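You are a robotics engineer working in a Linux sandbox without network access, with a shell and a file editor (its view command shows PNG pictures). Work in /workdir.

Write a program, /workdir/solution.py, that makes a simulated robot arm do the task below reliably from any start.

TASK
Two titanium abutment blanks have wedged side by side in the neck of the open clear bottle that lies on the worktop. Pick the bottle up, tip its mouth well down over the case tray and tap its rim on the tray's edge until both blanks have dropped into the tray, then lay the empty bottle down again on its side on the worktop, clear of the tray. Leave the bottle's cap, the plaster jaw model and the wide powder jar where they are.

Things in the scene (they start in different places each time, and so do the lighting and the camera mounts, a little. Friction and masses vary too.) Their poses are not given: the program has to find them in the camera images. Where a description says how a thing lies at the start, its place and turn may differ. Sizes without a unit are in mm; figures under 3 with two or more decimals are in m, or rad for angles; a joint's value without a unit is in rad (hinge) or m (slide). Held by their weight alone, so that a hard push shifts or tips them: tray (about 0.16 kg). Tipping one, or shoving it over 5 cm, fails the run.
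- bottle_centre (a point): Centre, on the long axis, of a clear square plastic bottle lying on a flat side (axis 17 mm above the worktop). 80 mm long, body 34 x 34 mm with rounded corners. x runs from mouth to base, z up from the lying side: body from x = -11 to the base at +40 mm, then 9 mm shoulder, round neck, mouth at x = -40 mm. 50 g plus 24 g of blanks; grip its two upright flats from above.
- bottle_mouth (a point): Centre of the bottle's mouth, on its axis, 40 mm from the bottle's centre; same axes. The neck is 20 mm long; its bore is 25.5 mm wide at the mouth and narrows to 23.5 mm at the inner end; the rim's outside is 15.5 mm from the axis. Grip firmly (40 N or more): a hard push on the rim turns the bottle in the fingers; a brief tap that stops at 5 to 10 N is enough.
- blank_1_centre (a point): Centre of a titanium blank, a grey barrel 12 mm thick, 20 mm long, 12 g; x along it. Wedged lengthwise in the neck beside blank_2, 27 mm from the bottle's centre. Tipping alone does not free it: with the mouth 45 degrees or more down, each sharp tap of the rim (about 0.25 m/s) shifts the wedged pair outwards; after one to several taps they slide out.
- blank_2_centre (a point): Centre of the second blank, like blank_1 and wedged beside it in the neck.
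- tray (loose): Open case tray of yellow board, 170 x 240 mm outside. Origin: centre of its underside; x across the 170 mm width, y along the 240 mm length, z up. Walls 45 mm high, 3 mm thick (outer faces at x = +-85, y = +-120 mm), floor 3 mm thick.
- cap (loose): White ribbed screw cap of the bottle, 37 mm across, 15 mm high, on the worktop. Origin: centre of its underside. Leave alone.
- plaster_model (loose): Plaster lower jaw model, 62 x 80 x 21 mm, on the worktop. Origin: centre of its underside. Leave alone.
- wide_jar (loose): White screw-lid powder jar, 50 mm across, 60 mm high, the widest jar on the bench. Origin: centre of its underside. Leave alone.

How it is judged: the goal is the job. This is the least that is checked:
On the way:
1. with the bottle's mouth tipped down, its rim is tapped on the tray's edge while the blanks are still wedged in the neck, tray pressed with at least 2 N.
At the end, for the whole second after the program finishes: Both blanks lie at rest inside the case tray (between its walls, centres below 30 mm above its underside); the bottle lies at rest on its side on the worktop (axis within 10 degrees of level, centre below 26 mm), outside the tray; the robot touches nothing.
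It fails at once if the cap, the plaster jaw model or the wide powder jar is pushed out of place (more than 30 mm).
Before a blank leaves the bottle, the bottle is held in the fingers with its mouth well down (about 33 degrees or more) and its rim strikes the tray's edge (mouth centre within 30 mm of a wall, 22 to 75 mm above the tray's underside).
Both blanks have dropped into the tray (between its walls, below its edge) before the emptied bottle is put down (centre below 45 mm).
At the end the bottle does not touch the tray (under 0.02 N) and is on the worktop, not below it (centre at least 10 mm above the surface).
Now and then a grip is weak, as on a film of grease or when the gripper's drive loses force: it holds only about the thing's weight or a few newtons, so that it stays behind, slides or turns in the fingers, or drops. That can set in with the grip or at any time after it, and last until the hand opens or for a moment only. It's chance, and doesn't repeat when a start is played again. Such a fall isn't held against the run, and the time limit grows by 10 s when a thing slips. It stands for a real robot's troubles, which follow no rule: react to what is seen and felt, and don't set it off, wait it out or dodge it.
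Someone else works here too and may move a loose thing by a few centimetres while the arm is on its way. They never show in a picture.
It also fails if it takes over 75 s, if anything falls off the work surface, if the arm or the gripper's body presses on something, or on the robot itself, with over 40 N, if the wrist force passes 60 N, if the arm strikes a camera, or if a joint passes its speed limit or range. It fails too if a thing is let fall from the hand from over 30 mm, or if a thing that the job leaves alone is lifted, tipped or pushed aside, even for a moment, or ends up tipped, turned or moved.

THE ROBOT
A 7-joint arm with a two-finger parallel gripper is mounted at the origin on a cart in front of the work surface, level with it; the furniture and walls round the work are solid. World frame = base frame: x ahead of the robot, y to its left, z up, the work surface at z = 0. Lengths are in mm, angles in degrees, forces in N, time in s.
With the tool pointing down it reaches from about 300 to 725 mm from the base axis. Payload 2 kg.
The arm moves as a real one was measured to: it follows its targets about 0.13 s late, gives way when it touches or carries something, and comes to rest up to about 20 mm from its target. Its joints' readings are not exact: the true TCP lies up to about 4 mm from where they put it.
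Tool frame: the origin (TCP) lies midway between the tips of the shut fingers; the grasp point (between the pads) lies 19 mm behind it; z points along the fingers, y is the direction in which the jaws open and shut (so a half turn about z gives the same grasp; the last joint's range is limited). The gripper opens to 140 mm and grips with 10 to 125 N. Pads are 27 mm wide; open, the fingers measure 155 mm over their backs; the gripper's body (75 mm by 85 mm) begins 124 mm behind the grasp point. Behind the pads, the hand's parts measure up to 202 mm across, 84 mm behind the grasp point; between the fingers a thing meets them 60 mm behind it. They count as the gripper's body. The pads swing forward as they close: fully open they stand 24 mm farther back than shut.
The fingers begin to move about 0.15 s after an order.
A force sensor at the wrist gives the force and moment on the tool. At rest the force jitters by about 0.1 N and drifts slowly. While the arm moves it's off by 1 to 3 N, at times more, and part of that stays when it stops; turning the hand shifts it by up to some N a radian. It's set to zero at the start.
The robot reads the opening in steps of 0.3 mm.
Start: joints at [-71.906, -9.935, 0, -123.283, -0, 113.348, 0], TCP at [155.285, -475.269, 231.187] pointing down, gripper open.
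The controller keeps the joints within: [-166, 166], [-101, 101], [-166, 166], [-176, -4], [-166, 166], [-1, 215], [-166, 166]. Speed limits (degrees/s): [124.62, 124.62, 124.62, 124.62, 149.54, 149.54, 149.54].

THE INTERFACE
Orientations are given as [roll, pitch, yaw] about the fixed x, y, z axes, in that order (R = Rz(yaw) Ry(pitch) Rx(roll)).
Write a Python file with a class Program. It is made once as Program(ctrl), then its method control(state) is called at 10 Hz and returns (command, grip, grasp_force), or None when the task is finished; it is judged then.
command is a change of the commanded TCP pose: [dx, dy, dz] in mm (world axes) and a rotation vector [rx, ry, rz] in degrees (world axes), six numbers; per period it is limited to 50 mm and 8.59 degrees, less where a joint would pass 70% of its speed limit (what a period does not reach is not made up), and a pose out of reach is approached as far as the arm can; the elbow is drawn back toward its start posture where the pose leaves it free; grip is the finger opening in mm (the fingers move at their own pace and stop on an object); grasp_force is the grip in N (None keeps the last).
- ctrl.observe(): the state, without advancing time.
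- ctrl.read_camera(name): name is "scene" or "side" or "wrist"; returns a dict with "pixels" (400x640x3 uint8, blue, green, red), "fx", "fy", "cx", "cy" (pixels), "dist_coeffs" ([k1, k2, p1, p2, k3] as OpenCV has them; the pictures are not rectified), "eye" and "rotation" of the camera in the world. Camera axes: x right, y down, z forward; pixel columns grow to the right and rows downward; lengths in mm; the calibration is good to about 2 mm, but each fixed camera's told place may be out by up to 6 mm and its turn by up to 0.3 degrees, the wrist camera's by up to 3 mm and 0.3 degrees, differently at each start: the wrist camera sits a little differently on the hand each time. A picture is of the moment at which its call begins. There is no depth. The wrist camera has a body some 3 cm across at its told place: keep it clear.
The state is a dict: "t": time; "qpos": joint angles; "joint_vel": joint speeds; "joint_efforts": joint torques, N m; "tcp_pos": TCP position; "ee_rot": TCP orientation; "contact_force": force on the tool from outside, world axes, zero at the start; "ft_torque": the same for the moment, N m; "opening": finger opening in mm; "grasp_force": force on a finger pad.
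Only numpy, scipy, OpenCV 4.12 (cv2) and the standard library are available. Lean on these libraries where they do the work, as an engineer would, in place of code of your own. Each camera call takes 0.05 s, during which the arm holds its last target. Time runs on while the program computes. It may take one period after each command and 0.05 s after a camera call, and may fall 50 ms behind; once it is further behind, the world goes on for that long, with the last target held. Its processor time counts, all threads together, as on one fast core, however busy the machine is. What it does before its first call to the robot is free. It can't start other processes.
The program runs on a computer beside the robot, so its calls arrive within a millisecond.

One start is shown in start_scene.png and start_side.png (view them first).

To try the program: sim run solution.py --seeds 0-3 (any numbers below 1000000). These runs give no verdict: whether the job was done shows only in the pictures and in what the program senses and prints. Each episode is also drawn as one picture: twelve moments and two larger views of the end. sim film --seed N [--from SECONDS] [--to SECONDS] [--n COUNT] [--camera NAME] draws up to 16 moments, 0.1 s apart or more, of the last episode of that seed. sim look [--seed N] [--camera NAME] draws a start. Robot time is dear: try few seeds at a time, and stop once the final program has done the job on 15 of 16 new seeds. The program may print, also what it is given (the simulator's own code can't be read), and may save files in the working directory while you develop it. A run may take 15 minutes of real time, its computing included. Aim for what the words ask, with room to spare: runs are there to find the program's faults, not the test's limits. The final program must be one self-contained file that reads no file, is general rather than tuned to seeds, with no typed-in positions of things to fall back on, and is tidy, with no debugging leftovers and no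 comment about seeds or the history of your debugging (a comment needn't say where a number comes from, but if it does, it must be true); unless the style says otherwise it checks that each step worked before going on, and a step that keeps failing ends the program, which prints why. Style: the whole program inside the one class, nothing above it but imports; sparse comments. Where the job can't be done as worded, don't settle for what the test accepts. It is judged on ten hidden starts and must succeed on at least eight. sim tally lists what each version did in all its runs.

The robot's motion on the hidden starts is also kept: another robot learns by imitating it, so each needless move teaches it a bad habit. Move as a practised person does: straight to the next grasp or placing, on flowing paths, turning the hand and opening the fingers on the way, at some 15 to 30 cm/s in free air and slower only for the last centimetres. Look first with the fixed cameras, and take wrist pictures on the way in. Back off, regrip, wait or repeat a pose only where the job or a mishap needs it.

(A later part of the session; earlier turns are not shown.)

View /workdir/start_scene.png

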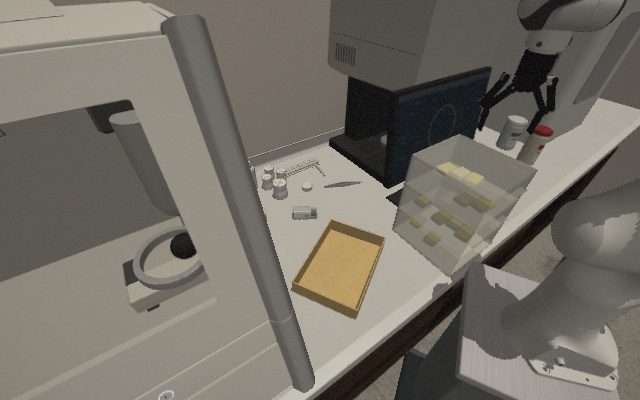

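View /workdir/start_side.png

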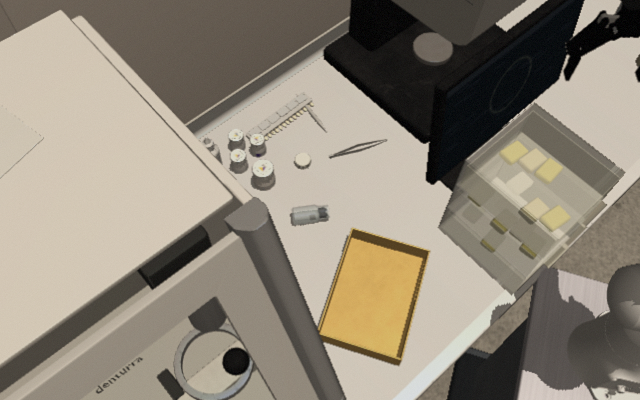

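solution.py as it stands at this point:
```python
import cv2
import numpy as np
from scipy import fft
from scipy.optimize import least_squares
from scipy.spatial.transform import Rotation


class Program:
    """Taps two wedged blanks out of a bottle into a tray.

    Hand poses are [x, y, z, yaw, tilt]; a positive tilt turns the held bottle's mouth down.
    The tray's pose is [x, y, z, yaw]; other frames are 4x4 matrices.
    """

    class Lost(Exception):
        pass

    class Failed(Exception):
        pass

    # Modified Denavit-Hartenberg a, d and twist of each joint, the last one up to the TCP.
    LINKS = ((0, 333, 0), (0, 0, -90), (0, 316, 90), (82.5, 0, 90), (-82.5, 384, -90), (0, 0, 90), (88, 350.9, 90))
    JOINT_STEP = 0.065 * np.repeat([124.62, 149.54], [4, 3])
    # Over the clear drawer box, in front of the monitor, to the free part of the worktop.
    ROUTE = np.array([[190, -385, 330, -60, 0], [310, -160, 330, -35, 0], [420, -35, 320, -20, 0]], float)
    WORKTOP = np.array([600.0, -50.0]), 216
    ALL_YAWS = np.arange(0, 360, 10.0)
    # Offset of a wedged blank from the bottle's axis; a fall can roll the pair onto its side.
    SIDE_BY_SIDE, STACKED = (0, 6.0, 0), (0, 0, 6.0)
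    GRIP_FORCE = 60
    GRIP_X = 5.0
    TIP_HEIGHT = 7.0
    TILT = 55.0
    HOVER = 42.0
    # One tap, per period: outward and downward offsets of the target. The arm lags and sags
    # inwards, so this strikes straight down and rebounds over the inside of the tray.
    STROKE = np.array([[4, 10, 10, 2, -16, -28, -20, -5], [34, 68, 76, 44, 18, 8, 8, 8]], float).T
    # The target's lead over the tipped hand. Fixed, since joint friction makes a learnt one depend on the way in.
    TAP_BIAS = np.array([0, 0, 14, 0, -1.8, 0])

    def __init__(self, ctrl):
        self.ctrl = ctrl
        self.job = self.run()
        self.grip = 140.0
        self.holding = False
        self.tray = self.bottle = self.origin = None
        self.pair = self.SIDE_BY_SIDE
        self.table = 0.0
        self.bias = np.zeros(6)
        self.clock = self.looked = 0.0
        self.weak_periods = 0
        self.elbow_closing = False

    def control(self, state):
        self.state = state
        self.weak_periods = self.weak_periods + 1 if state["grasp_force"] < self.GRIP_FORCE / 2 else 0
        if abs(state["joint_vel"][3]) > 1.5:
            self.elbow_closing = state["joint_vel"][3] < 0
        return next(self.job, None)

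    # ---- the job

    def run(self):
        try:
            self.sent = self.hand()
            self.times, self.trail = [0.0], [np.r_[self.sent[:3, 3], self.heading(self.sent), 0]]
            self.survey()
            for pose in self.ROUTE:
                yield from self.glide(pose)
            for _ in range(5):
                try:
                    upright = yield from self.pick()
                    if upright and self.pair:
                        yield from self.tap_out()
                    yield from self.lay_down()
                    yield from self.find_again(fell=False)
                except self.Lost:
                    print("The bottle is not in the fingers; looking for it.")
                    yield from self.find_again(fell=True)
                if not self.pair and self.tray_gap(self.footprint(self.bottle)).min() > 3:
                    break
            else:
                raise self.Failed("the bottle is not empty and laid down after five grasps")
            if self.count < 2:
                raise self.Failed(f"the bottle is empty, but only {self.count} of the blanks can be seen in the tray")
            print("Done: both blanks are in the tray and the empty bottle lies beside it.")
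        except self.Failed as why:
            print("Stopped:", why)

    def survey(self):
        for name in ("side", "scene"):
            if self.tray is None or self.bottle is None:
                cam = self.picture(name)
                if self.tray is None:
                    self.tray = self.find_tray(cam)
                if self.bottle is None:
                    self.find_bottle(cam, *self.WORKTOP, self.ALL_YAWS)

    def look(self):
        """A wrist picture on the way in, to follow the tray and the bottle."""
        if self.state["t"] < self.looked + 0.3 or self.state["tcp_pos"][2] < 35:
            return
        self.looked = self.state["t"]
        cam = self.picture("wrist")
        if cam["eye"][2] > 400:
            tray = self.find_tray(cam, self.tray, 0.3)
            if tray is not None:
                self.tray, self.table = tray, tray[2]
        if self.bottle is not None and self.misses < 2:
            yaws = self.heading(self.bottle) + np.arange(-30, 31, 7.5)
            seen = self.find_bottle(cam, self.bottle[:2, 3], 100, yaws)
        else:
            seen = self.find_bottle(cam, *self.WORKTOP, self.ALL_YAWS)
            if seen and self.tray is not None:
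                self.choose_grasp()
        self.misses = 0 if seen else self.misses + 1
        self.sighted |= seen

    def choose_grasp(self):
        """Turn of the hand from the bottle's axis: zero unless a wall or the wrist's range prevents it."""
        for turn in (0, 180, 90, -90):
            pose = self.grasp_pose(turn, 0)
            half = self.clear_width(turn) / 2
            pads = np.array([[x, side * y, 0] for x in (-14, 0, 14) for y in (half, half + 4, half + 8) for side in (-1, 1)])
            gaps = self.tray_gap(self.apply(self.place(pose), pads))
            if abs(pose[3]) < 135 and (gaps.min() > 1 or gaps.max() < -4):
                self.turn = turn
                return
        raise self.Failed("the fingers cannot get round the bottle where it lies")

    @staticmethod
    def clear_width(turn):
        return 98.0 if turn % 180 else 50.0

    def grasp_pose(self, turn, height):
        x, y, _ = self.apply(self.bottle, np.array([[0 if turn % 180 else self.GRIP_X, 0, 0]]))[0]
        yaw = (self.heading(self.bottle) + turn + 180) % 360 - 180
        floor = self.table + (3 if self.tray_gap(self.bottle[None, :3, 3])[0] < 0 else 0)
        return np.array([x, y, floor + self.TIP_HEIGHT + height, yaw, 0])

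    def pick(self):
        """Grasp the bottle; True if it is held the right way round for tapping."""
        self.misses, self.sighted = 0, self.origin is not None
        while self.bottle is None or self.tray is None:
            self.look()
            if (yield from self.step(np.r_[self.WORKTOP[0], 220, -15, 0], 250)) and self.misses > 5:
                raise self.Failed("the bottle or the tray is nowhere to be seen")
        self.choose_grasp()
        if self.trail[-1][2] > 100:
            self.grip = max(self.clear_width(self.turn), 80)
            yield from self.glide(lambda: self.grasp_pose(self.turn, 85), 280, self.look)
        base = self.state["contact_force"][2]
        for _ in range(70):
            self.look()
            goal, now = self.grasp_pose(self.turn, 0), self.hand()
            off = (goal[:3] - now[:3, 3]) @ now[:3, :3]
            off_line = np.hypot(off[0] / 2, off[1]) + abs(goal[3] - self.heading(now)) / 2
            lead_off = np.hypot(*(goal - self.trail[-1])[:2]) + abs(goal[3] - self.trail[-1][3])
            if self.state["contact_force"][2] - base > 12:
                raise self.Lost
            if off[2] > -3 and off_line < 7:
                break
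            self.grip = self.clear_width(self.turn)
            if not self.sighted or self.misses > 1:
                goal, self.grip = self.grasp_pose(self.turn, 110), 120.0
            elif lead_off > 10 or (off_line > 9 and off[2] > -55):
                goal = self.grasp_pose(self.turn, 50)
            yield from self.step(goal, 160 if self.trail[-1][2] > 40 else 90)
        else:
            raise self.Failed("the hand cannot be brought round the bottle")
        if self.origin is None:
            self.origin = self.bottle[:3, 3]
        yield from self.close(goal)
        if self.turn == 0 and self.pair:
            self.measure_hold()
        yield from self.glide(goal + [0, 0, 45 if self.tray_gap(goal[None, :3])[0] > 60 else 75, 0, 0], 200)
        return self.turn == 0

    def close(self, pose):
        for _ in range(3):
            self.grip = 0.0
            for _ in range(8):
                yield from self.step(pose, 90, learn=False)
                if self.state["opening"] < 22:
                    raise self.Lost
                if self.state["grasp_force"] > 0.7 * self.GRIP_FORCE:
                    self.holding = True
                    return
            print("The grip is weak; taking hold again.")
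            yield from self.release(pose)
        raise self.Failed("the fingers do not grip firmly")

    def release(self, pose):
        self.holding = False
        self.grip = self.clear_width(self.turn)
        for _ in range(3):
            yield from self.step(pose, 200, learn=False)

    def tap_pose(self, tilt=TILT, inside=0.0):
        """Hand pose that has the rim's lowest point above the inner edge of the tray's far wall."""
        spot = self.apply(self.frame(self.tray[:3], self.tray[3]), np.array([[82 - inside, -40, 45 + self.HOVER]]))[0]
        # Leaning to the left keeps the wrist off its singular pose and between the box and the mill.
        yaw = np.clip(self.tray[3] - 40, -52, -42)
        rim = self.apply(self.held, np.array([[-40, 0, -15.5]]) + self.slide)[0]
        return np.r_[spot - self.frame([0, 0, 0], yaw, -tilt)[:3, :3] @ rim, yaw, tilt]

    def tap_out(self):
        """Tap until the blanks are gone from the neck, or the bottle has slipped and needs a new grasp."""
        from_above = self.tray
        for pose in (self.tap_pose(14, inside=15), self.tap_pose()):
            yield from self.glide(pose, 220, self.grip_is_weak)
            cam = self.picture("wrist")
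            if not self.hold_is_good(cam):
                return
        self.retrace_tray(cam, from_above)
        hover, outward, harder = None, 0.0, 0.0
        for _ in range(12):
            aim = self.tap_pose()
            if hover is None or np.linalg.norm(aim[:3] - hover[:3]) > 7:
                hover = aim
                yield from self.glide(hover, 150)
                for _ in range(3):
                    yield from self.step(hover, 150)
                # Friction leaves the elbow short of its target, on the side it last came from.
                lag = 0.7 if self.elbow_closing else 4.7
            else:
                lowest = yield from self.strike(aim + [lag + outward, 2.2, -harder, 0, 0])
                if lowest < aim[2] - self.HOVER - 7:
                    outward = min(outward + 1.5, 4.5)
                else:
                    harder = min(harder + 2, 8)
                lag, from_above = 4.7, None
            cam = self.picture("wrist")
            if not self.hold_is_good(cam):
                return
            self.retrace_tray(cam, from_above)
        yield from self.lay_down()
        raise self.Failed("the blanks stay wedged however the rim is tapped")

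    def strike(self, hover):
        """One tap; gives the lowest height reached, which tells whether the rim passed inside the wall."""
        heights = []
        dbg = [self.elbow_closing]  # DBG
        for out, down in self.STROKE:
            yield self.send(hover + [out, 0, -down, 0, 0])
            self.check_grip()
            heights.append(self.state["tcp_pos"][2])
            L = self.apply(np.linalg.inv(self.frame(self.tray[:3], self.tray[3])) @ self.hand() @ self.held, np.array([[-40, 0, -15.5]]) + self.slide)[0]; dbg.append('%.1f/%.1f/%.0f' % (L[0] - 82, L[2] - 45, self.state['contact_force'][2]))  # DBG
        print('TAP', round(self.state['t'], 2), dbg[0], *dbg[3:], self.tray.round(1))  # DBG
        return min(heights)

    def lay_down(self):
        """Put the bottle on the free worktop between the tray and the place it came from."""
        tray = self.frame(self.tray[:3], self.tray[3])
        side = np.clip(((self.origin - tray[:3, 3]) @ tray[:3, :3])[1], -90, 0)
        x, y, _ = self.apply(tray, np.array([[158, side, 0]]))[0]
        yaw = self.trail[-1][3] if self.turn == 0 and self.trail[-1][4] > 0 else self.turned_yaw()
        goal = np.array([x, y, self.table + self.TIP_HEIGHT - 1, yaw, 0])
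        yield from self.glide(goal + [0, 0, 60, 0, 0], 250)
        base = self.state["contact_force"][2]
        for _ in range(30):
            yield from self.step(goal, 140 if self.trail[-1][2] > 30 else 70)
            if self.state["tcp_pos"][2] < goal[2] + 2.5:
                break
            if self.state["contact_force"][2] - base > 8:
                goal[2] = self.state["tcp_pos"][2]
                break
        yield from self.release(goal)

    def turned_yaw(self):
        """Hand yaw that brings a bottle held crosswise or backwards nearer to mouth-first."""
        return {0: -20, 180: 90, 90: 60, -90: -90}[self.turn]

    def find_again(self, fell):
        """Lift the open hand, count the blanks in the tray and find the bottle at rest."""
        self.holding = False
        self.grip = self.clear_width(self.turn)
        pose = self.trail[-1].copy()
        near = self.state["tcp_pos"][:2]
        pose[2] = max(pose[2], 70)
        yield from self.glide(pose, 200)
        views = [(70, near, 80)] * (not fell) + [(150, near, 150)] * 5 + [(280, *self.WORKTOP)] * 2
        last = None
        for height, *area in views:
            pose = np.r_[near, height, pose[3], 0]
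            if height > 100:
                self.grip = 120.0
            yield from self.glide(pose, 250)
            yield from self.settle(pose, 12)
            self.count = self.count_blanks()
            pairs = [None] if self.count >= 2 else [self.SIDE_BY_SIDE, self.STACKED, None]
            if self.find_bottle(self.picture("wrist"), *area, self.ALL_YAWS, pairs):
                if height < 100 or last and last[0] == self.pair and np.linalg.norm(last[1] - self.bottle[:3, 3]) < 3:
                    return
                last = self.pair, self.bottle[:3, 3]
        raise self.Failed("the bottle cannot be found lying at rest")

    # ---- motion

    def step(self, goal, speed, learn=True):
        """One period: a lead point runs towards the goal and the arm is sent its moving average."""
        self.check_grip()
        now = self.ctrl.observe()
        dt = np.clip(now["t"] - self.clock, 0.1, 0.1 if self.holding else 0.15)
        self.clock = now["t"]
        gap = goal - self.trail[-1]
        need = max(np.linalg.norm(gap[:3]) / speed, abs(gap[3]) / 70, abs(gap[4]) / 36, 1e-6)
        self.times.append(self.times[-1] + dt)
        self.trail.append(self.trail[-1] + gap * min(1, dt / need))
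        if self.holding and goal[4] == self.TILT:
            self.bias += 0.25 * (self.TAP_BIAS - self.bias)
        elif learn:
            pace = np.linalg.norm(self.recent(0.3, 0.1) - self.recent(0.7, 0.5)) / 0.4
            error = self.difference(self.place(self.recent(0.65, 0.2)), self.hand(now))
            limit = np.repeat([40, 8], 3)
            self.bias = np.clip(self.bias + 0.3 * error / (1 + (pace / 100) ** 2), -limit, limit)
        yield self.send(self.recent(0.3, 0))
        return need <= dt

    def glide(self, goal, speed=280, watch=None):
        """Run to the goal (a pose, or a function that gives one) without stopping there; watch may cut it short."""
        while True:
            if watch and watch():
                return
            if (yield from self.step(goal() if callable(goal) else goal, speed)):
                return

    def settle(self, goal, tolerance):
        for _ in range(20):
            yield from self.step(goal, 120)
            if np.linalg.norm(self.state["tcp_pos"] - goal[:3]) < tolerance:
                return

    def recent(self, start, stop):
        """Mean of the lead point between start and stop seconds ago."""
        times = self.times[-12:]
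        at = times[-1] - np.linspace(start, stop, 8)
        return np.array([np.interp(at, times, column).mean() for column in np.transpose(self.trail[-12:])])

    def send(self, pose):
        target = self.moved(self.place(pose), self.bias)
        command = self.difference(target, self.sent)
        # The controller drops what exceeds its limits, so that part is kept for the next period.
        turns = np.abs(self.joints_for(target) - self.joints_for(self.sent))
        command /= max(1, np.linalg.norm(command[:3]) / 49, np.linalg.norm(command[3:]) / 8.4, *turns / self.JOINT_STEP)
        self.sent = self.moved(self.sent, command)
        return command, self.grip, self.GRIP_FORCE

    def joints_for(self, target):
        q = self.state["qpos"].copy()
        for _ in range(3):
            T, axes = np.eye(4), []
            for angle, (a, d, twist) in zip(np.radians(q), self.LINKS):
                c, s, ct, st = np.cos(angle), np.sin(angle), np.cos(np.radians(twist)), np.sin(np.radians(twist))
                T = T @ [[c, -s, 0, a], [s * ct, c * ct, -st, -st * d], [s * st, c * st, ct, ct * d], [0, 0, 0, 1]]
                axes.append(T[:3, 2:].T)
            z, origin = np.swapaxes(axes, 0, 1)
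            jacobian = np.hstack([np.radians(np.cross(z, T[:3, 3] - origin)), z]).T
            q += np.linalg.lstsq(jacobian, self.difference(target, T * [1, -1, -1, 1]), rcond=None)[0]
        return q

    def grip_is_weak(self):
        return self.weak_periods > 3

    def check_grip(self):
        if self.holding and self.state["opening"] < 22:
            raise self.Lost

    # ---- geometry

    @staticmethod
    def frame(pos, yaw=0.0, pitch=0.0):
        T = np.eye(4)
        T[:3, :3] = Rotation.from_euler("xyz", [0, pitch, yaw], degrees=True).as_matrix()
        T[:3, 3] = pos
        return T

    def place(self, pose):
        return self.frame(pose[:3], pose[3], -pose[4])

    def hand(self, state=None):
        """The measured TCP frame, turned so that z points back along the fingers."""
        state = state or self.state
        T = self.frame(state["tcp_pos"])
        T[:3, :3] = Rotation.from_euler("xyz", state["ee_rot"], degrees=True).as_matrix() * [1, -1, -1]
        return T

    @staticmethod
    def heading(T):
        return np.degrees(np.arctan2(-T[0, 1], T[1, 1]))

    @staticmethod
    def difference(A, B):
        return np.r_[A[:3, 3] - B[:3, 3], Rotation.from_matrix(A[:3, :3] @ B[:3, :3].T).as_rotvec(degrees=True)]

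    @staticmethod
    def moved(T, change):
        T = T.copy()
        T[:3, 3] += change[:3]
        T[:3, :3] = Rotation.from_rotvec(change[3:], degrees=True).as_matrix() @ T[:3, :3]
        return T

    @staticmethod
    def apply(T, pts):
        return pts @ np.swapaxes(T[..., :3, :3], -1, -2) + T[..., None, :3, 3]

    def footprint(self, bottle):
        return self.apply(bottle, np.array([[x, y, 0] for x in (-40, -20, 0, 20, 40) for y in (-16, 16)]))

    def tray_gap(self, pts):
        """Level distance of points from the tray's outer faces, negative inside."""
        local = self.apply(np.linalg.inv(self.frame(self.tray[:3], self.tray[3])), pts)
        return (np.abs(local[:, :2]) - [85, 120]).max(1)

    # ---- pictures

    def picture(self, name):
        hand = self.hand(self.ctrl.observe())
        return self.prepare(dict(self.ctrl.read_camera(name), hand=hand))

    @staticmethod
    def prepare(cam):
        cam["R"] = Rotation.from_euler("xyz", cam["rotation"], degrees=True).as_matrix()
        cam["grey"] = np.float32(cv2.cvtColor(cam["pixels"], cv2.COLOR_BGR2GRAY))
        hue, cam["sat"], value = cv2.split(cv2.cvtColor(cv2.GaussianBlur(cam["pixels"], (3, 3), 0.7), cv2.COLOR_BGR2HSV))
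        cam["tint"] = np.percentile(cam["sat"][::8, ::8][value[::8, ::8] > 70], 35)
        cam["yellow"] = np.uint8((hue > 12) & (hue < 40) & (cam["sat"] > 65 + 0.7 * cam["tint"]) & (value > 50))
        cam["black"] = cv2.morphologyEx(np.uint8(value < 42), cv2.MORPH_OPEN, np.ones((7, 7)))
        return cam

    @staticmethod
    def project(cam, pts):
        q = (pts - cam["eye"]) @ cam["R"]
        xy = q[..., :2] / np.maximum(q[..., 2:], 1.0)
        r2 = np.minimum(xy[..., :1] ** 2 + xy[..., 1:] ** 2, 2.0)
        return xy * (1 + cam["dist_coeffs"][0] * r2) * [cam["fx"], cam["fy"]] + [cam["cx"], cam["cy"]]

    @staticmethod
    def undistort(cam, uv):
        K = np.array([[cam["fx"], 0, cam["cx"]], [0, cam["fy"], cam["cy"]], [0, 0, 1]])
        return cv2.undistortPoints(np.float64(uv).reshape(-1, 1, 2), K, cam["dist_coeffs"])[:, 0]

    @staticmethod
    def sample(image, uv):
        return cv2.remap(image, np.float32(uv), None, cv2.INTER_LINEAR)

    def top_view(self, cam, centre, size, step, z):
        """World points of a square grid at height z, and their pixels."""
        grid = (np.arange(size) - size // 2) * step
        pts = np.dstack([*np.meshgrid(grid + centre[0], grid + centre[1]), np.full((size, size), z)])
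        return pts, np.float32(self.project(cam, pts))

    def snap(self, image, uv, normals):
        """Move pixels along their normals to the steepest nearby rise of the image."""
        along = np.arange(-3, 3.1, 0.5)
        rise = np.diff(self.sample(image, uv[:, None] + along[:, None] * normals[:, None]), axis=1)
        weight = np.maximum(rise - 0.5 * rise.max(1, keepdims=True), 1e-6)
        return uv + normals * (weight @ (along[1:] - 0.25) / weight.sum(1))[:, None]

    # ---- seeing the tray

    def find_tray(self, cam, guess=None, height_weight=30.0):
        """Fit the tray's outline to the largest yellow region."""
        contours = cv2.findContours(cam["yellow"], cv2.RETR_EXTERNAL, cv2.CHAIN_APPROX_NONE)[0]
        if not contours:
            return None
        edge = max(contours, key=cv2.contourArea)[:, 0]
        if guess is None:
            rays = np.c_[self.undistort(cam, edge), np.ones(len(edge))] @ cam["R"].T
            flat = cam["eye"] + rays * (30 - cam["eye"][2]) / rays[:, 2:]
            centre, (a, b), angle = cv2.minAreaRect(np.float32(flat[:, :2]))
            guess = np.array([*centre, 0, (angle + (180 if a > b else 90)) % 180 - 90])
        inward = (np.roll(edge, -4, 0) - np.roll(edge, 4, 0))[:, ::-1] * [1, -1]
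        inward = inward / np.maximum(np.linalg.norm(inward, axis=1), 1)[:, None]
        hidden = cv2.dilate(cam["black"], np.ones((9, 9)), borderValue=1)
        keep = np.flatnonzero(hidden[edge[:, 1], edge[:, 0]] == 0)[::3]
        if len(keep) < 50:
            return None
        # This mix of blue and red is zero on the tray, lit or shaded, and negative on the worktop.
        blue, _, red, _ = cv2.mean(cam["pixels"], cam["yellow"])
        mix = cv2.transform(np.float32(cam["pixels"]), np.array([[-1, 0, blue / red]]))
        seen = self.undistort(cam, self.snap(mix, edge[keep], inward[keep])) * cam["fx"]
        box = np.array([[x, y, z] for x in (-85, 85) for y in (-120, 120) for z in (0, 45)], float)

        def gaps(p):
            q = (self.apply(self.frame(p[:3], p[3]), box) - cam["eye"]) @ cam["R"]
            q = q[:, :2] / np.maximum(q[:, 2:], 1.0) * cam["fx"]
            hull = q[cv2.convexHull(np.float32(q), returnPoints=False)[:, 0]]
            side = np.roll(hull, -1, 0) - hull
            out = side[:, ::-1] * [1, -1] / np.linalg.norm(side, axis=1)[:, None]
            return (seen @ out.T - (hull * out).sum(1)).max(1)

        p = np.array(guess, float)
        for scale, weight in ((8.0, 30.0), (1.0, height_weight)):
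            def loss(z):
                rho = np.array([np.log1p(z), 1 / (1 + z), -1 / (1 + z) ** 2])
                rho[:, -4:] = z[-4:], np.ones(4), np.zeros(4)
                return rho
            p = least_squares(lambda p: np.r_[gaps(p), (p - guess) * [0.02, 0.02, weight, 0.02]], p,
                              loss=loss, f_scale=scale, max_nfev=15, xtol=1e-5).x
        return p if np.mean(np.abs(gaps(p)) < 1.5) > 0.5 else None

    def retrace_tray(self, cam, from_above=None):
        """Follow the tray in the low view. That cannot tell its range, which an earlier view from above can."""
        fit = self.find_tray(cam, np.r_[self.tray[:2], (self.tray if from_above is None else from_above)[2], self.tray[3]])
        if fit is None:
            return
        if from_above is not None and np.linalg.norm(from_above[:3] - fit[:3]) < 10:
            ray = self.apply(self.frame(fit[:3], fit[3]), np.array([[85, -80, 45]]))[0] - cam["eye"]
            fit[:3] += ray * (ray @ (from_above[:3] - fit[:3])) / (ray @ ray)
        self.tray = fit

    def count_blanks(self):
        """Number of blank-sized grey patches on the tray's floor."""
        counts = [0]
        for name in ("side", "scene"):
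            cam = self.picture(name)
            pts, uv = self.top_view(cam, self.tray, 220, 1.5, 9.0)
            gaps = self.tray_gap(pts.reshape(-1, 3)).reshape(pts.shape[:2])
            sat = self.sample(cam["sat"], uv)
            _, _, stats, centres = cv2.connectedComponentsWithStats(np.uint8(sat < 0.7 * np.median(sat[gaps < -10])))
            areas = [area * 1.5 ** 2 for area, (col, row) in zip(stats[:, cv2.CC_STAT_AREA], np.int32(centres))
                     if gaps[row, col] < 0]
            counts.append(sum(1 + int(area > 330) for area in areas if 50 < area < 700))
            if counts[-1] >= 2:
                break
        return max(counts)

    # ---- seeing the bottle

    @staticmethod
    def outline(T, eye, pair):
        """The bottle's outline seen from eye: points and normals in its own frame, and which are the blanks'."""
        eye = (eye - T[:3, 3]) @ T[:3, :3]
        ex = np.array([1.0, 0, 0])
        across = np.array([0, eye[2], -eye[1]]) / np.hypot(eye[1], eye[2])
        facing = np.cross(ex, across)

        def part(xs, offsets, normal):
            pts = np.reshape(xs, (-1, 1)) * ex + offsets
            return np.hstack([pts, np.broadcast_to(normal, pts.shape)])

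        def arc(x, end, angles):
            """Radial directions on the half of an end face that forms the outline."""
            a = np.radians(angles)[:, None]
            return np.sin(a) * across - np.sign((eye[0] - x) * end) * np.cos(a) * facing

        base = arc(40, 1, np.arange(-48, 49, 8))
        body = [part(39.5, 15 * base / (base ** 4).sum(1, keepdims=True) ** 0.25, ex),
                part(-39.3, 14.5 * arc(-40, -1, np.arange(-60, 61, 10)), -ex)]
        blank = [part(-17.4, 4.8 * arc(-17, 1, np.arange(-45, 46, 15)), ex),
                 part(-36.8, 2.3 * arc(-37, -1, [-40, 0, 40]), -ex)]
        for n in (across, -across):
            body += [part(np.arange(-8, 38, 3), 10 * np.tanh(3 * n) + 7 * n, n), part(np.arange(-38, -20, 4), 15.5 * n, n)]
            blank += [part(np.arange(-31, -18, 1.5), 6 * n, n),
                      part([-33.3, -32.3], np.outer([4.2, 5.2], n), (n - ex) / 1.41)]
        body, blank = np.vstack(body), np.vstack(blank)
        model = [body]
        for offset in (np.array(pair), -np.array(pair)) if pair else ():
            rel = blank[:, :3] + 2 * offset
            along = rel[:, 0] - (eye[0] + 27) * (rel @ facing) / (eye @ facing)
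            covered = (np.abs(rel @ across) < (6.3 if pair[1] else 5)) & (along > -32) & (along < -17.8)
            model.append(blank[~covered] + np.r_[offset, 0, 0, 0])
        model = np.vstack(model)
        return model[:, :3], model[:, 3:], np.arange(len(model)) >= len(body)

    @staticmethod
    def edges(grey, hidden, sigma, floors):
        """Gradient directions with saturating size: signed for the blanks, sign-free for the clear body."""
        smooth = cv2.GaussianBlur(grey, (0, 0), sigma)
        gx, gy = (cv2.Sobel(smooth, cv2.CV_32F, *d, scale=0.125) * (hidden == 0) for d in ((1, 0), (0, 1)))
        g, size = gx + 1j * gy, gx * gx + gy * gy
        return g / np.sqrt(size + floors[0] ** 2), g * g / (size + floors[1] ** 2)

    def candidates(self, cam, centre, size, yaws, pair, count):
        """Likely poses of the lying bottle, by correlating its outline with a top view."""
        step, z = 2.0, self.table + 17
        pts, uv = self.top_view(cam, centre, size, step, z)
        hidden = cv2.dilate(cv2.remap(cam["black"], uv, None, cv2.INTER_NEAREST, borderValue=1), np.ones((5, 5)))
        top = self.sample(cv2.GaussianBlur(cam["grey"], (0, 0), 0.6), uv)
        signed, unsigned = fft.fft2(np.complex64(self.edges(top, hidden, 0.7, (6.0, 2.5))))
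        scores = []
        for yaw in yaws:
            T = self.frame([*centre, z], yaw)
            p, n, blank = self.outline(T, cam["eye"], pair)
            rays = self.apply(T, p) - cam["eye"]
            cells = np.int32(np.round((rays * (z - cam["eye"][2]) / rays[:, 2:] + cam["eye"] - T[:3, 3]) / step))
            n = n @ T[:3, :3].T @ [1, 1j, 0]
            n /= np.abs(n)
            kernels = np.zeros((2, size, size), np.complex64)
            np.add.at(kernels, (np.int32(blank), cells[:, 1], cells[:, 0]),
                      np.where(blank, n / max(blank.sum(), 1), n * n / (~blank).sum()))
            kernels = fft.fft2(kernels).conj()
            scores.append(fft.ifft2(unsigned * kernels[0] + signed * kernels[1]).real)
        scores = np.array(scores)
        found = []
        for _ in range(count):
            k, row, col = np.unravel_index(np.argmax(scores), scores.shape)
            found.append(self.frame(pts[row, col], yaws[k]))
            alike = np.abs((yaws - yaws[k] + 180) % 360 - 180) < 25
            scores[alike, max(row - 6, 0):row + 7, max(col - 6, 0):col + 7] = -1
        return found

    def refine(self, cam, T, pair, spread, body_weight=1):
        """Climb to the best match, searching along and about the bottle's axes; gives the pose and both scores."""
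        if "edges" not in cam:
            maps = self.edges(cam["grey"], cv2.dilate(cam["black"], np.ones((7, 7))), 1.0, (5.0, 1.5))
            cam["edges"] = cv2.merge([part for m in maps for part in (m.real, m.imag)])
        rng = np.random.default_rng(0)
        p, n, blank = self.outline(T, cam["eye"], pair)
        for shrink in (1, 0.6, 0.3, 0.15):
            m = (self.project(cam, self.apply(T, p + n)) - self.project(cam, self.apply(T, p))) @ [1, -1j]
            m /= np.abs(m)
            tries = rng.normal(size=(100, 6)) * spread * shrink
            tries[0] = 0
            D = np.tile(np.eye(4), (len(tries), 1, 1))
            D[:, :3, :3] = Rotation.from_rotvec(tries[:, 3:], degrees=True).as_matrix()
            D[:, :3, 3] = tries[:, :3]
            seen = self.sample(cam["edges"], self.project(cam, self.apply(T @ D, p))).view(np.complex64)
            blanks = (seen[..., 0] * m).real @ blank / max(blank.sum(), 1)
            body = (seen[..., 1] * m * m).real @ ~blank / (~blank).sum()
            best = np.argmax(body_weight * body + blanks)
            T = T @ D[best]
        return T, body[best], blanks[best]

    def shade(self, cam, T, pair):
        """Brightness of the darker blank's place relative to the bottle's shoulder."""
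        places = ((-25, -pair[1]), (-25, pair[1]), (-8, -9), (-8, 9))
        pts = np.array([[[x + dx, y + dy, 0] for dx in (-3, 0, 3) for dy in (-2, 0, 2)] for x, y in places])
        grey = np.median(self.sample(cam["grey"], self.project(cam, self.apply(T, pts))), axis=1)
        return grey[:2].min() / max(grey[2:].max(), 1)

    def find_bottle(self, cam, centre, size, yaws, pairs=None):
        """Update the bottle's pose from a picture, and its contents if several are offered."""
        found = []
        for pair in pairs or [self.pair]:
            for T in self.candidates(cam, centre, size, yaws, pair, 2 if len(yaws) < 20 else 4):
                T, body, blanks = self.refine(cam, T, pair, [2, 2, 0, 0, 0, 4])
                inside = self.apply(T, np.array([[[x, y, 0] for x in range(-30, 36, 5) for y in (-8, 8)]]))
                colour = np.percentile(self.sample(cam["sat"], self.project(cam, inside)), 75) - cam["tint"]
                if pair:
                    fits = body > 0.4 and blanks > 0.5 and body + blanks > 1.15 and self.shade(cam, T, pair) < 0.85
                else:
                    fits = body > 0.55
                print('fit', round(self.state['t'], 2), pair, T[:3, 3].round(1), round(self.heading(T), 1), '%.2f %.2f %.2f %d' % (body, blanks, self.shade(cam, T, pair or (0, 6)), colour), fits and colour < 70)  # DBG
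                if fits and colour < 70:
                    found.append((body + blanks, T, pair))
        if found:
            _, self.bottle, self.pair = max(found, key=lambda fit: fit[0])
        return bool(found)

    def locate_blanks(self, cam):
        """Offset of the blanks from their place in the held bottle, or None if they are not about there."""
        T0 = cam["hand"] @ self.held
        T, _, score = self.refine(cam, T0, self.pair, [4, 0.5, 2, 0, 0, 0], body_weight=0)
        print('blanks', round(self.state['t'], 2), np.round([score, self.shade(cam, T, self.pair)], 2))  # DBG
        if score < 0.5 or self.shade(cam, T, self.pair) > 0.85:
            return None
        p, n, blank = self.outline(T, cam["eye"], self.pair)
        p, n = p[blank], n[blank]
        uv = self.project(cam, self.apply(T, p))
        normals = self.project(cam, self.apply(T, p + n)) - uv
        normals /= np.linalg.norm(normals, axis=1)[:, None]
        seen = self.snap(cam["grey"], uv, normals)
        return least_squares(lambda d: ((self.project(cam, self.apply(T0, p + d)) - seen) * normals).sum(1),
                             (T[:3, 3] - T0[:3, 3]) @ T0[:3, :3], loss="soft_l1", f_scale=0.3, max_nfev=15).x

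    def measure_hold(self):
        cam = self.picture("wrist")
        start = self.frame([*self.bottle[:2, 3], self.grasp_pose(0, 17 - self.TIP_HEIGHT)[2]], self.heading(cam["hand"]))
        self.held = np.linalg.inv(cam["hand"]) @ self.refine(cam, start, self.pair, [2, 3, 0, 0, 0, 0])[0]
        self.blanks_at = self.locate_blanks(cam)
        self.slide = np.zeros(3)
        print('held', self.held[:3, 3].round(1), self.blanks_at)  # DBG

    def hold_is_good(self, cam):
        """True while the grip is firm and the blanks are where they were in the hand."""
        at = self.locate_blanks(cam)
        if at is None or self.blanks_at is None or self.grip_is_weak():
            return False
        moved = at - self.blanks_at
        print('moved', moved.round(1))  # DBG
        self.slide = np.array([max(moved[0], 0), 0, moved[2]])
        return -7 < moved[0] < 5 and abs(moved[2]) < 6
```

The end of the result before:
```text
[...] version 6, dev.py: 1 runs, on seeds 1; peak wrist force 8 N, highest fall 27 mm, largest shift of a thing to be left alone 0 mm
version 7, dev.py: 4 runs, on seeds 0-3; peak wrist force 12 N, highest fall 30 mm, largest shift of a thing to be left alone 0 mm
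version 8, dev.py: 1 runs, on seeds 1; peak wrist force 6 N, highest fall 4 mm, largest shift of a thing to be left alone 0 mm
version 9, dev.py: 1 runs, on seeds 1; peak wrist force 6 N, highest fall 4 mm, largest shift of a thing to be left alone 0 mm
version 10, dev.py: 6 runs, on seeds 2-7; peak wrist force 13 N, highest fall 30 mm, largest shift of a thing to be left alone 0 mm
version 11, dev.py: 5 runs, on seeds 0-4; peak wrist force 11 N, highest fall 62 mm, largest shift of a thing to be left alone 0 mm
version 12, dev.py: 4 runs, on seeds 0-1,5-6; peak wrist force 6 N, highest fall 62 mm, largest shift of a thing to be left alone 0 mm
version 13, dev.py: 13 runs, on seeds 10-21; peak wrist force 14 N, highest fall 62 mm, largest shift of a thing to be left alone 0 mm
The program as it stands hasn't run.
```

```bash
cd /workdir && grep -v -E '^    (fit|blanks|moved|held)' out.txt | cut -c1-300 | tail -60; sim --help; sim tally --help; ls
```

```text
seed 10: ran (14.87 s, 0.07 s of it while the program computed)
  peaks (forces smoothed over 0.04 s; joint_speed as a share of its limit): {'wrist_N': 9.92, 'joint_speed': 0.64}
  printed:
    TAP 8.72 True 1.6/14.9/-0 1.9/-1.8/10 4.7/-0.0/-2 0.5/8.3/-2 -4.6/23.9/1 -6.1/38.7/0 [487.6 -14.9  -2.8  -2.5]
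    Done: both blanks are in the tray and the empty bottle lies beside it.
    tag 4361
seed 10 drawn, picture: /workdir/pics/film_52_10.png
1 run
usage: sim [-h] {run,look,film,tally} ...

positional arguments:
  {run,look,film,tally}

options:
  -h, --help            show this help message and exit
usage: sim tally [-h] [program]

positional arguments:
  program

options:
  -h, --help  show this help message and exit
a.png
b.png
cal.py
clip.py
d
dev.py
go.sh
id2.py
id3.py
idf.py
ik.py
inj.py
mis.py
mont.py
mot.py
o1.txt
out.txt
pics
probe.py
probe2.py
show.py
solution.py
start_scene.png
start_side.png
t1.py
t2.py
t3.py
t4.py
t5.py
u.py
vis.py
wrap.py
```

```bash
cd /workdir && cp solution.py v13.py && python3 - <<'E'
s=open('solution.py').read()
def R(a,b):
    global s
    assert s.count(a)==1,a
    s=s.replace(a,b)
R("GRIP_FORCE = 60","GRIP_FORCE = 52")
R("""        self.weak_periods = 0
""","""        self.weak_periods = self.taps = 0
""")
R("""            print("Done: both""","""            if not self.taps:
                raise self.Failed("the blanks are in the tray, but they came loose before the rim was tapped")
            print("Done: both""")
R("""        if self.origin is None:
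            self.origin = self.bottle[:3, 3]
        yield from self.close(goal)
""","""        if self.origin is None:
            self.origin = self.bottle
        yield from self.close(goal)
        self.rest_height = self.table + self.TIP_HEIGHT + self.state["tcp_pos"][2] - goal[2]
""")
R("""            self.grip = 0.0
            for _ in range(8):
                yield from self.step(pose, 90, learn=False)
""","""            width = self.clear_width(self.turn)
            # Easing in centres the bottle without a jolt, which could shake the blanks loose.
            for self.grip in [width - 11, width - 16] + [0.0] * 7:
                yield from self.step(pose, 90, learn=False)
""")
R("lag = 0.7 if self.elbow_closing else 4.7","lag = 1.7 if self.elbow_closing else 3.7")
R("lag, from_above = 4.7, None","lag, from_above = 3.7, None")
R("""        heights = []
""","""        self.taps += 1
        heights = []
""")
a=s.index('        """Put the bottle on the free'); b=s.index('    def find_again')
s=s[:a]+'''        """Put the bottle back where it lay, or as much farther out as it takes to clear the tray."""
        # Held crosswise or backwards, it is put down turned so that the next grasp can be the usual one.
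        yaw = {0: self.heading(self.origin), 180: 90, 90: 60, -90: -90}[self.turn]
        spot = self.frame(self.origin[:3, 3], yaw - self.turn)
        while self.tray_gap(self.footprint(spot)).min() < 12:
            spot[:2, 3] += 0.01 * (spot[:2, 3] - self.tray[:2])
        goal = np.r_[self.grasp_pose(self.turn, 0, spot)[:2], self.rest_height, yaw, 0]
        yield from self.glide(goal + [0, 0, 60, 0, 0], 250)
        base = self.state["contact_force"][2]
        for _ in range(30):
            yield from self.step(goal, 140 if self.trail[-1][2] > goal[2] + 20 else 55)
            if self.state["tcp_pos"][2] < goal[2] + 1.5:
                break
            if self.state["contact_force"][2] - base > 6:
                goal[2] = self.state["tcp_pos"][2]
                break
        yield from self.release(goal)

'''+s[b:]
R("""    def grasp_pose(self, turn, height):
        x, y, _ = self.apply(self.bottle, np.array([[0 if turn % 180 else self.GRIP_X, 0, 0]]))[0]
        yaw = (self.heading(self.bottle) + turn + 180) % 360 - 180
        floor = self.table + (3 if self.tray_gap(self.bottle[None, :3, 3])[0] < 0 else 0)
""","""    def grasp_pose(self, turn, height, bottle=None):
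        bottle = self.bottle if bottle is None else bottle
        x, y, _ = self.apply(bottle, np.array([[0 if turn % 180 else self.GRIP_X, 0, 0]]))[0]
        yaw = (self.heading(bottle) + turn + 180) % 360 - 180
        floor = self.table + (3 if self.tray_gap(bottle[None, :3, 3])[0] < 0 else 0)
""")
R("""        T, _, score = self.refine(cam, T0, self.pair, [4, 0.5, 2, 0, 0, 0], body_weight=0)
""","""        T = self.refine(cam, T0, self.pair, [4, 1.5, 2, 0, 0, 0], body_weight=0)[0]
        T, _, score = self.refine(cam, T, self.pair, [1.5, 0.7, 1.5, 0, 0, 1], body_weight=0)
""")
R("if 50 < area < 700","if 25 < area < 700")
open('solution.py','w').write(s)
E
cat u.py t5.py; ls d | head -50; grep -n "count" o1.txt | head
```

```text
import numpy as np, cv2, pickle, glob
from scipy.spatial.transform import Rotation as Rot
def R(e): return Rot.from_euler('xyz',e,degrees=True).as_matrix()
def K(c): return np.array([[c['fx'],0,c['cx']],[0,c['fy'],c['cy']],[0,0,1]])
def proj(c,P):
    P=np.asarray(P,float).reshape(-1,3); q=(P-c['eye'])@R(c['rotation'])
    x=q[:,:2]/q[:,2:]; r2=(x**2).sum(1,keepdims=True); x=x*(1+c['dist_coeffs'][0]*r2)
    return x*[c['fx'],c['fy']]+[c['cx'],c['cy']]
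def ray(c,uv):
    x=cv2.undistortPoints(np.asarray(uv,float).reshape(-1,1,2),K(c),c['dist_coeffs']).reshape(-1,2)
    return np.c_[x,np.ones(len(x))]@R(c['rotation']).T
def back(c,uv,z):
    d=ray(c,uv); return c['eye']+d*((z-c['eye'][2])/d[:,2:])
def ortho(c,z,x0,x1,y0,y1,s=1):
    xs=np.arange(x1,x0,-s); ys=np.arange(y1,y0,-s)
    X,Y=np.meshgrid(xs,ys,indexing='ij')
    uv=proj(c,np.c_[X.ravel(),Y.ravel(),np.full(X.size,z)]).reshape(X.shape+(2,)).astype('f4')
    return cv2.remap(c['pixels'],uv[...,0],uv[...,1],cv2.INTER_CUBIC)
def tri(cs,uvs):
    A=0;b=0
    for c,uv in zip(cs,uvs):
        d=ray(c,uv)[0]; d/=np.linalg.norm(d); M=np.eye(3)-np.outer(d,d); A=A+M; b=b+M@c['eye']
    return np.linalg.solve(A,b)
def load(): return [pickle.load(open(f,'rb')) for f in sorted(glob.glob('/workdir/d/p*.pkl'))]
def fk(q):
    q=np.radians(q); a=[0,0,0,82.5,-82.5,0,88]; d=[333,0,316,0,384,0,0]; al=np.radians([0,-90,90,90,-90,90,90]); T=np.eye(4); out=[]
    for i in range(7):
        ca,sa,c,s=np.cos(al[i]),np.sin(al[i]),np.cos(q[i]),np.sin(q[i])
        T=T@np.array([[c,-s,0,a[i]],[s*ca,c*ca,-sa,-sa*d[i]],[s*sa,c*sa,ca,ca*d[i]],[0,0,0,1]]); out.append(T)
    return out
from u import *; from solution import Program; import sys,builtins
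np.set_printoptions(precision=1,suppress=True,linewidth=200)
V=Program(None); V.state={'t':0}; P=print
for t in sys.argv[1:]:
    log,pics=pickle.load(open('d/r_%s.pkl'%t,'rb')); P(t)
    c=[c for c in pics if c['name']=='wrist'][-1]; V.prepare(c); V.table=c['mem']['table']; V.tray=c['mem']['tray']
    L=[]; builtins.print=lambda *a:L.append(a[2:]); V.find_bottle(c,c['hand'][:2,3],150,V.ALL_YAWS,(V.SIDE_BY_SIDE,V.STACKED,None)); builtins.print=P
    for k in range(3): P('  ',*max(L[4*k:4*k+4],key=lambda l:sum(map(float,l[3].split()[:2]))))
    side=[c for c in pics if c['name']=='side']; V.picture=lambda n:V.prepare(side[-1]); P('  ->',V.pair,'count',V.count_blanks())
m.npy
p0_949.pkl
p1_950.pkl
p2_952.pkl
p3_948.pkl
p4_983.pkl
p5_986.pkl
p6_980.pkl
p7_989.pkl
q_1096.pkl
q_1097.pkl
q_1100.pkl
q_1101.pkl
q_1128.pkl
q_1131.pkl
r_4211.pkl
r_4215.pkl
r_4233.pkl
r_4243.pkl
r_4265.pkl
r_4267.pkl
r_4281.pkl
r_4292.pkl
r_4315.pkl
r_4361.pkl
r_4391.pkl
r_4398.pkl
r_4399.pkl
r_4441.pkl
r_4444.pkl
r_4486.pkl
r_4500.pkl
r_4540.pkl
r_4543.pkl
r_4551.pkl
roll.pkl
tap0.pkl
tap1.pkl
tap2.pkl
```

```bash
cd /workdir && cat > t6.py <<'E'
from u import *; from solution import Program; import sys
V=Program(None); V.state={'t':0}; ims=[]
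for t in sys.argv[1:]:
    log,pics=pickle.load(open('d/r_%s.pkl'%t,'rb'))
    c=pics[-1]; V.tray=c['mem']['tray']
    late=[c for c in pics if c['st']['t']>pics[-1]['st']['t']-1]
    out=[]
    for c in late:
        V.prepare(c); V.picture=lambda n:c; out.append((c['name'],V.count_blanks()))
        if t=='4486': ims.append(c['pixels'])
    print(t,out)
if ims: cv2.imwrite('a.png',np.hstack(ims))
E
python3 t6.py 4361 4267 4444 4486 4543 4540 4551 4315 4265 4292 4398 4399
```

View /workdir/a.png

```text
4361 [('side', 2), ('wrist', 0)]
4267 [('side', 2), ('wrist', 0)]
4444 [('side', 2), ('wrist', 0)]
4486 [('side', 2), ('scene', 1), ('wrist', 1)]
4543 [('side', 2), ('wrist', 0)]
4540 [('side', 4), ('wrist', 0)]
4551 [('side', 2), ('wrist', 0)]
4315 [('side', 2), ('wrist', 0)]
4265 [('side', 2), ('wrist', 0)]
4292 [('side', 2), ('wrist', 0)]
4398 [('side', 2), ('wrist', 0)]
4399 [('side', 2), ('wrist', 0)]
```

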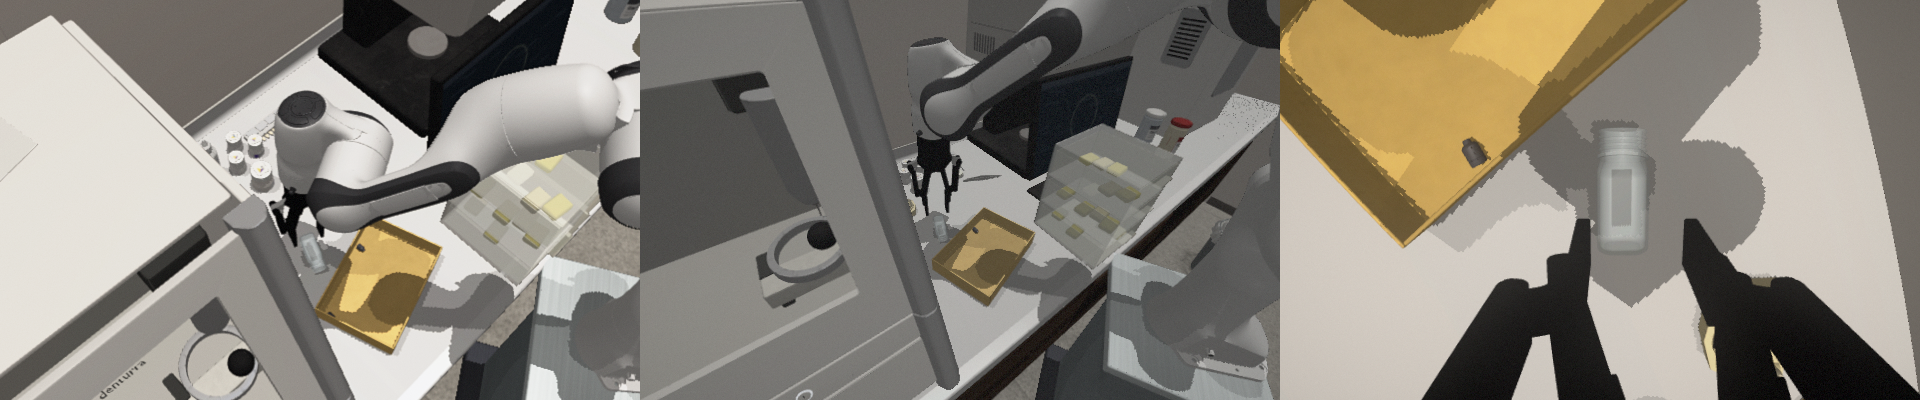

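```bash
cd /workdir && sed 's/^            counts.append(sum/            print([a for a in areas if a>10]); counts.append(sum/' solution.py > s2.py && sed 's/from solution/from s2/' t6.py > t7.py && python3 t7.py 4361 4267 4444 4486 4543 4540 4551 4315 4265 4292 4398 4399 | sed 's/np.float64//g'
```

```text
[(44707.5), (63922.5), (132.75), (137.25)]
[(108900.0)]
[(108900.0)]
4361 [('side', 2), ('wrist', 0)]
[(45094.5), (63441.0), (193.5), (171.0)]
[(108900.0)]
[(108900.0)]
4267 [('side', 2), ('wrist', 0)]
[(43854.75), (64739.25), (155.25), (150.75)]
[(108900.0)]
[(108900.0)]
4444 [('side', 2), ('wrist', 0)]
[(44097.75), (64597.5), (173.25), (31.5)]
[(50411.25), (58223.25), (265.5)]
[(50411.25), (58223.25), (265.5)]
[(25438.5), (83261.25), (200.25)]
[(25438.5), (83261.25), (200.25)]
4486 [('side', 2), ('scene', 1), ('wrist', 1)]
[(44579.25), (63992.25), (164.25), (164.25)]
[(108900.0)]
[(108900.0)]
4543 [('side', 2), ('wrist', 0)]
[(39836.25), (64723.5), (144.0), (3642.75), (157.5), (11.25), (366.75)]
[(108900.0)]
[(108900.0)]
4540 [('side', 4), ('wrist', 0)]
[(38304.0), (70256.25), (162.0), (177.75)]
[(108900.0)]
[(108900.0)]
4551 [('side', 2), ('wrist', 0)]
[(44860.5), (63758.25), (139.5), (141.75)]
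[(108900.0)]
[(108900.0)]
4315 [('side', 2), ('wrist', 0)]
[(38124.0), (70470.0), (155.25), (150.75)]
[(108900.0)]
[(108900.0)]
4265 [('side', 2), ('wrist', 0)]
[(45211.5), (62973.0), (153.0), (150.75)]
[(108900.0)]
[(108900.0)]
4292 [('side', 2), ('wrist', 0)]
[(44626.5), (63893.25), (380.25)]
[(108900.0)]
[(108900.0)]
4398 [('side', 2), ('wrist', 0)]
[(44271.0), (64318.5), (153.0), (157.5)]
[(108900.0)]
[(108900.0)]
4399 [('side', 2), ('wrist', 0)]
```

```bash
cd /workdir && python3 -c "
from u import *
log,pics=pickle.load(open('d/r_4540.pkl','rb'))
c=[c for c in pics if c['name']=='side'][-1]
cv2.imwrite('a.png',cv2.resize(c['pixels'][150:400,200:520],None,fx=3,fy=3))"
```

View /workdir/a.png

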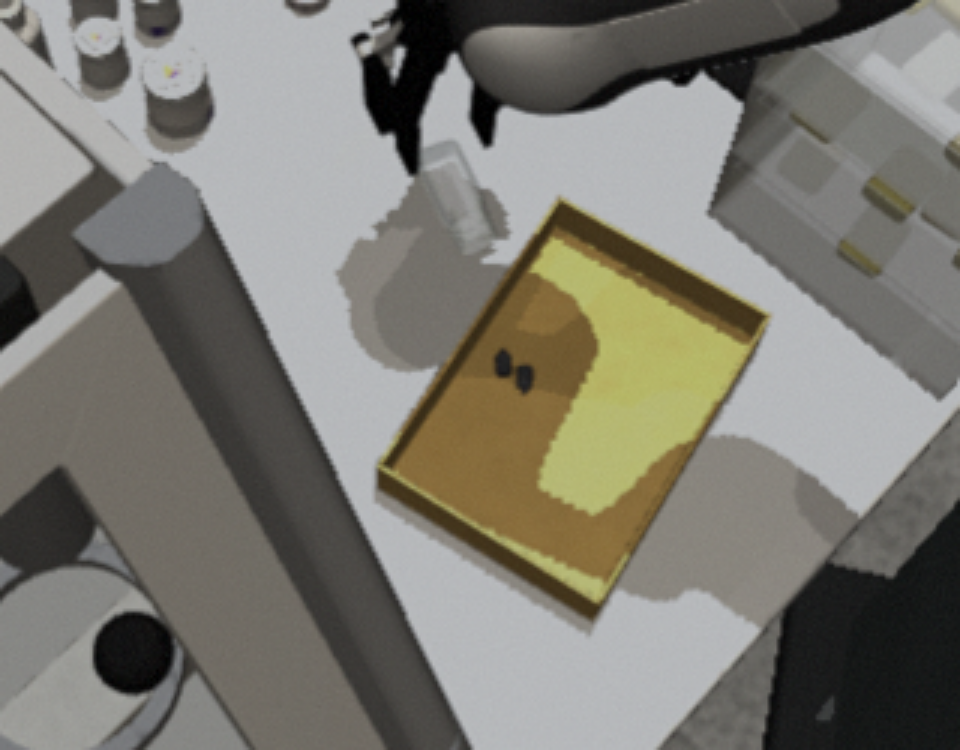

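```bash
cd /workdir && python3 - <<'E'
s=open('solution.py').read()
a="""            _, _, stats, centres = cv2.connectedComponentsWithStats(np.uint8(sat < 0.7 * np.median(sat[gaps < -10])))
"""
b="""            floor = np.percentile(sat[(gaps < -10) & (self.sample(cam["yellow"], uv) > 0)], 15)
            _, _, stats, centres = cv2.connectedComponentsWithStats(np.uint8(sat < 0.72 * floor))
"""
b="""            grey = sat < 0.75 * np.percentile(sat[gaps < -10], 25)
            _, _, stats, centres = cv2.connectedComponentsWithStats(np.uint8(grey))
"""
assert a in s; open('solution.py','w').write(s.replace(a,b))
E
sed 's/^            counts.append(sum/            print([a for a in areas if 5<a<9000]); counts.append(sum/' solution.py > s2.py && python3 t7.py 4361 4267 4444 4486 4543 4540 4551 4315 4265 4292 4398 4399 4211 4215 4233 4243 4281 4391 4441 4500| sed 's/np.float64//g' | grep -v '^\[\]'
```

```text
[(159.75), (157.5)]
4361 [('side', 2), ('wrist', 0)]
[(207.0), (195.75)]
4267 [('side', 2), ('wrist', 0)]
[(148.5), (144.0)]
4444 [('side', 2), ('wrist', 0)]
[(189.0), (40.5)]
[(285.75)]
[(285.75)]
4486 [('side', 2), ('scene', 1), ('wrist', 0)]
[(173.25), (173.25)]
4543 [('side', 2), ('wrist', 0)]
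[(130.5), (130.5)]
4540 [('side', 2), ('wrist', 0)]
[(141.75), (157.5)]
4551 [('side', 2), ('wrist', 0)]
[(153.0), (144.0)]
4315 [('side', 2), ('wrist', 0)]
[(166.5), (159.75)]
4265 [('side', 2), ('wrist', 0)]
[(162.0), (157.5)]
4292 [('side', 2), ('wrist', 0)]
[(416.25)]
4398 [('side', 2), ('wrist', 0)]
[(157.5), (159.75)]
4399 [('side', 2), ('wrist', 0)]
[(175.5), (177.75)]
4211 [('wrist', 0), ('side', 2)]
4215 [('side', 0), ('scene', 0), ('wrist', 0)]
[(153.0), (157.5)]
4233 [('wrist', 0), ('side', 2)]
4243 [('side', 0), ('scene', 0), ('wrist', 0), ('side', 0), ('scene', 0), ('wrist', 0)]
[(137.25), (130.5)]
4281 [('wrist', 0), ('side', 2)]
4391 [('side', 0), ('scene', 0), ('wrist', 0), ('side', 0), ('scene', 0), ('wrist', 0)]
[(148.5), (162.0)]
4441 [('wrist', 0), ('side', 2)]
4500 [('side', 0), ('scene', 0), ('wrist', 0), ('side', 0), ('scene', 0), ('wrist', 0)]
```

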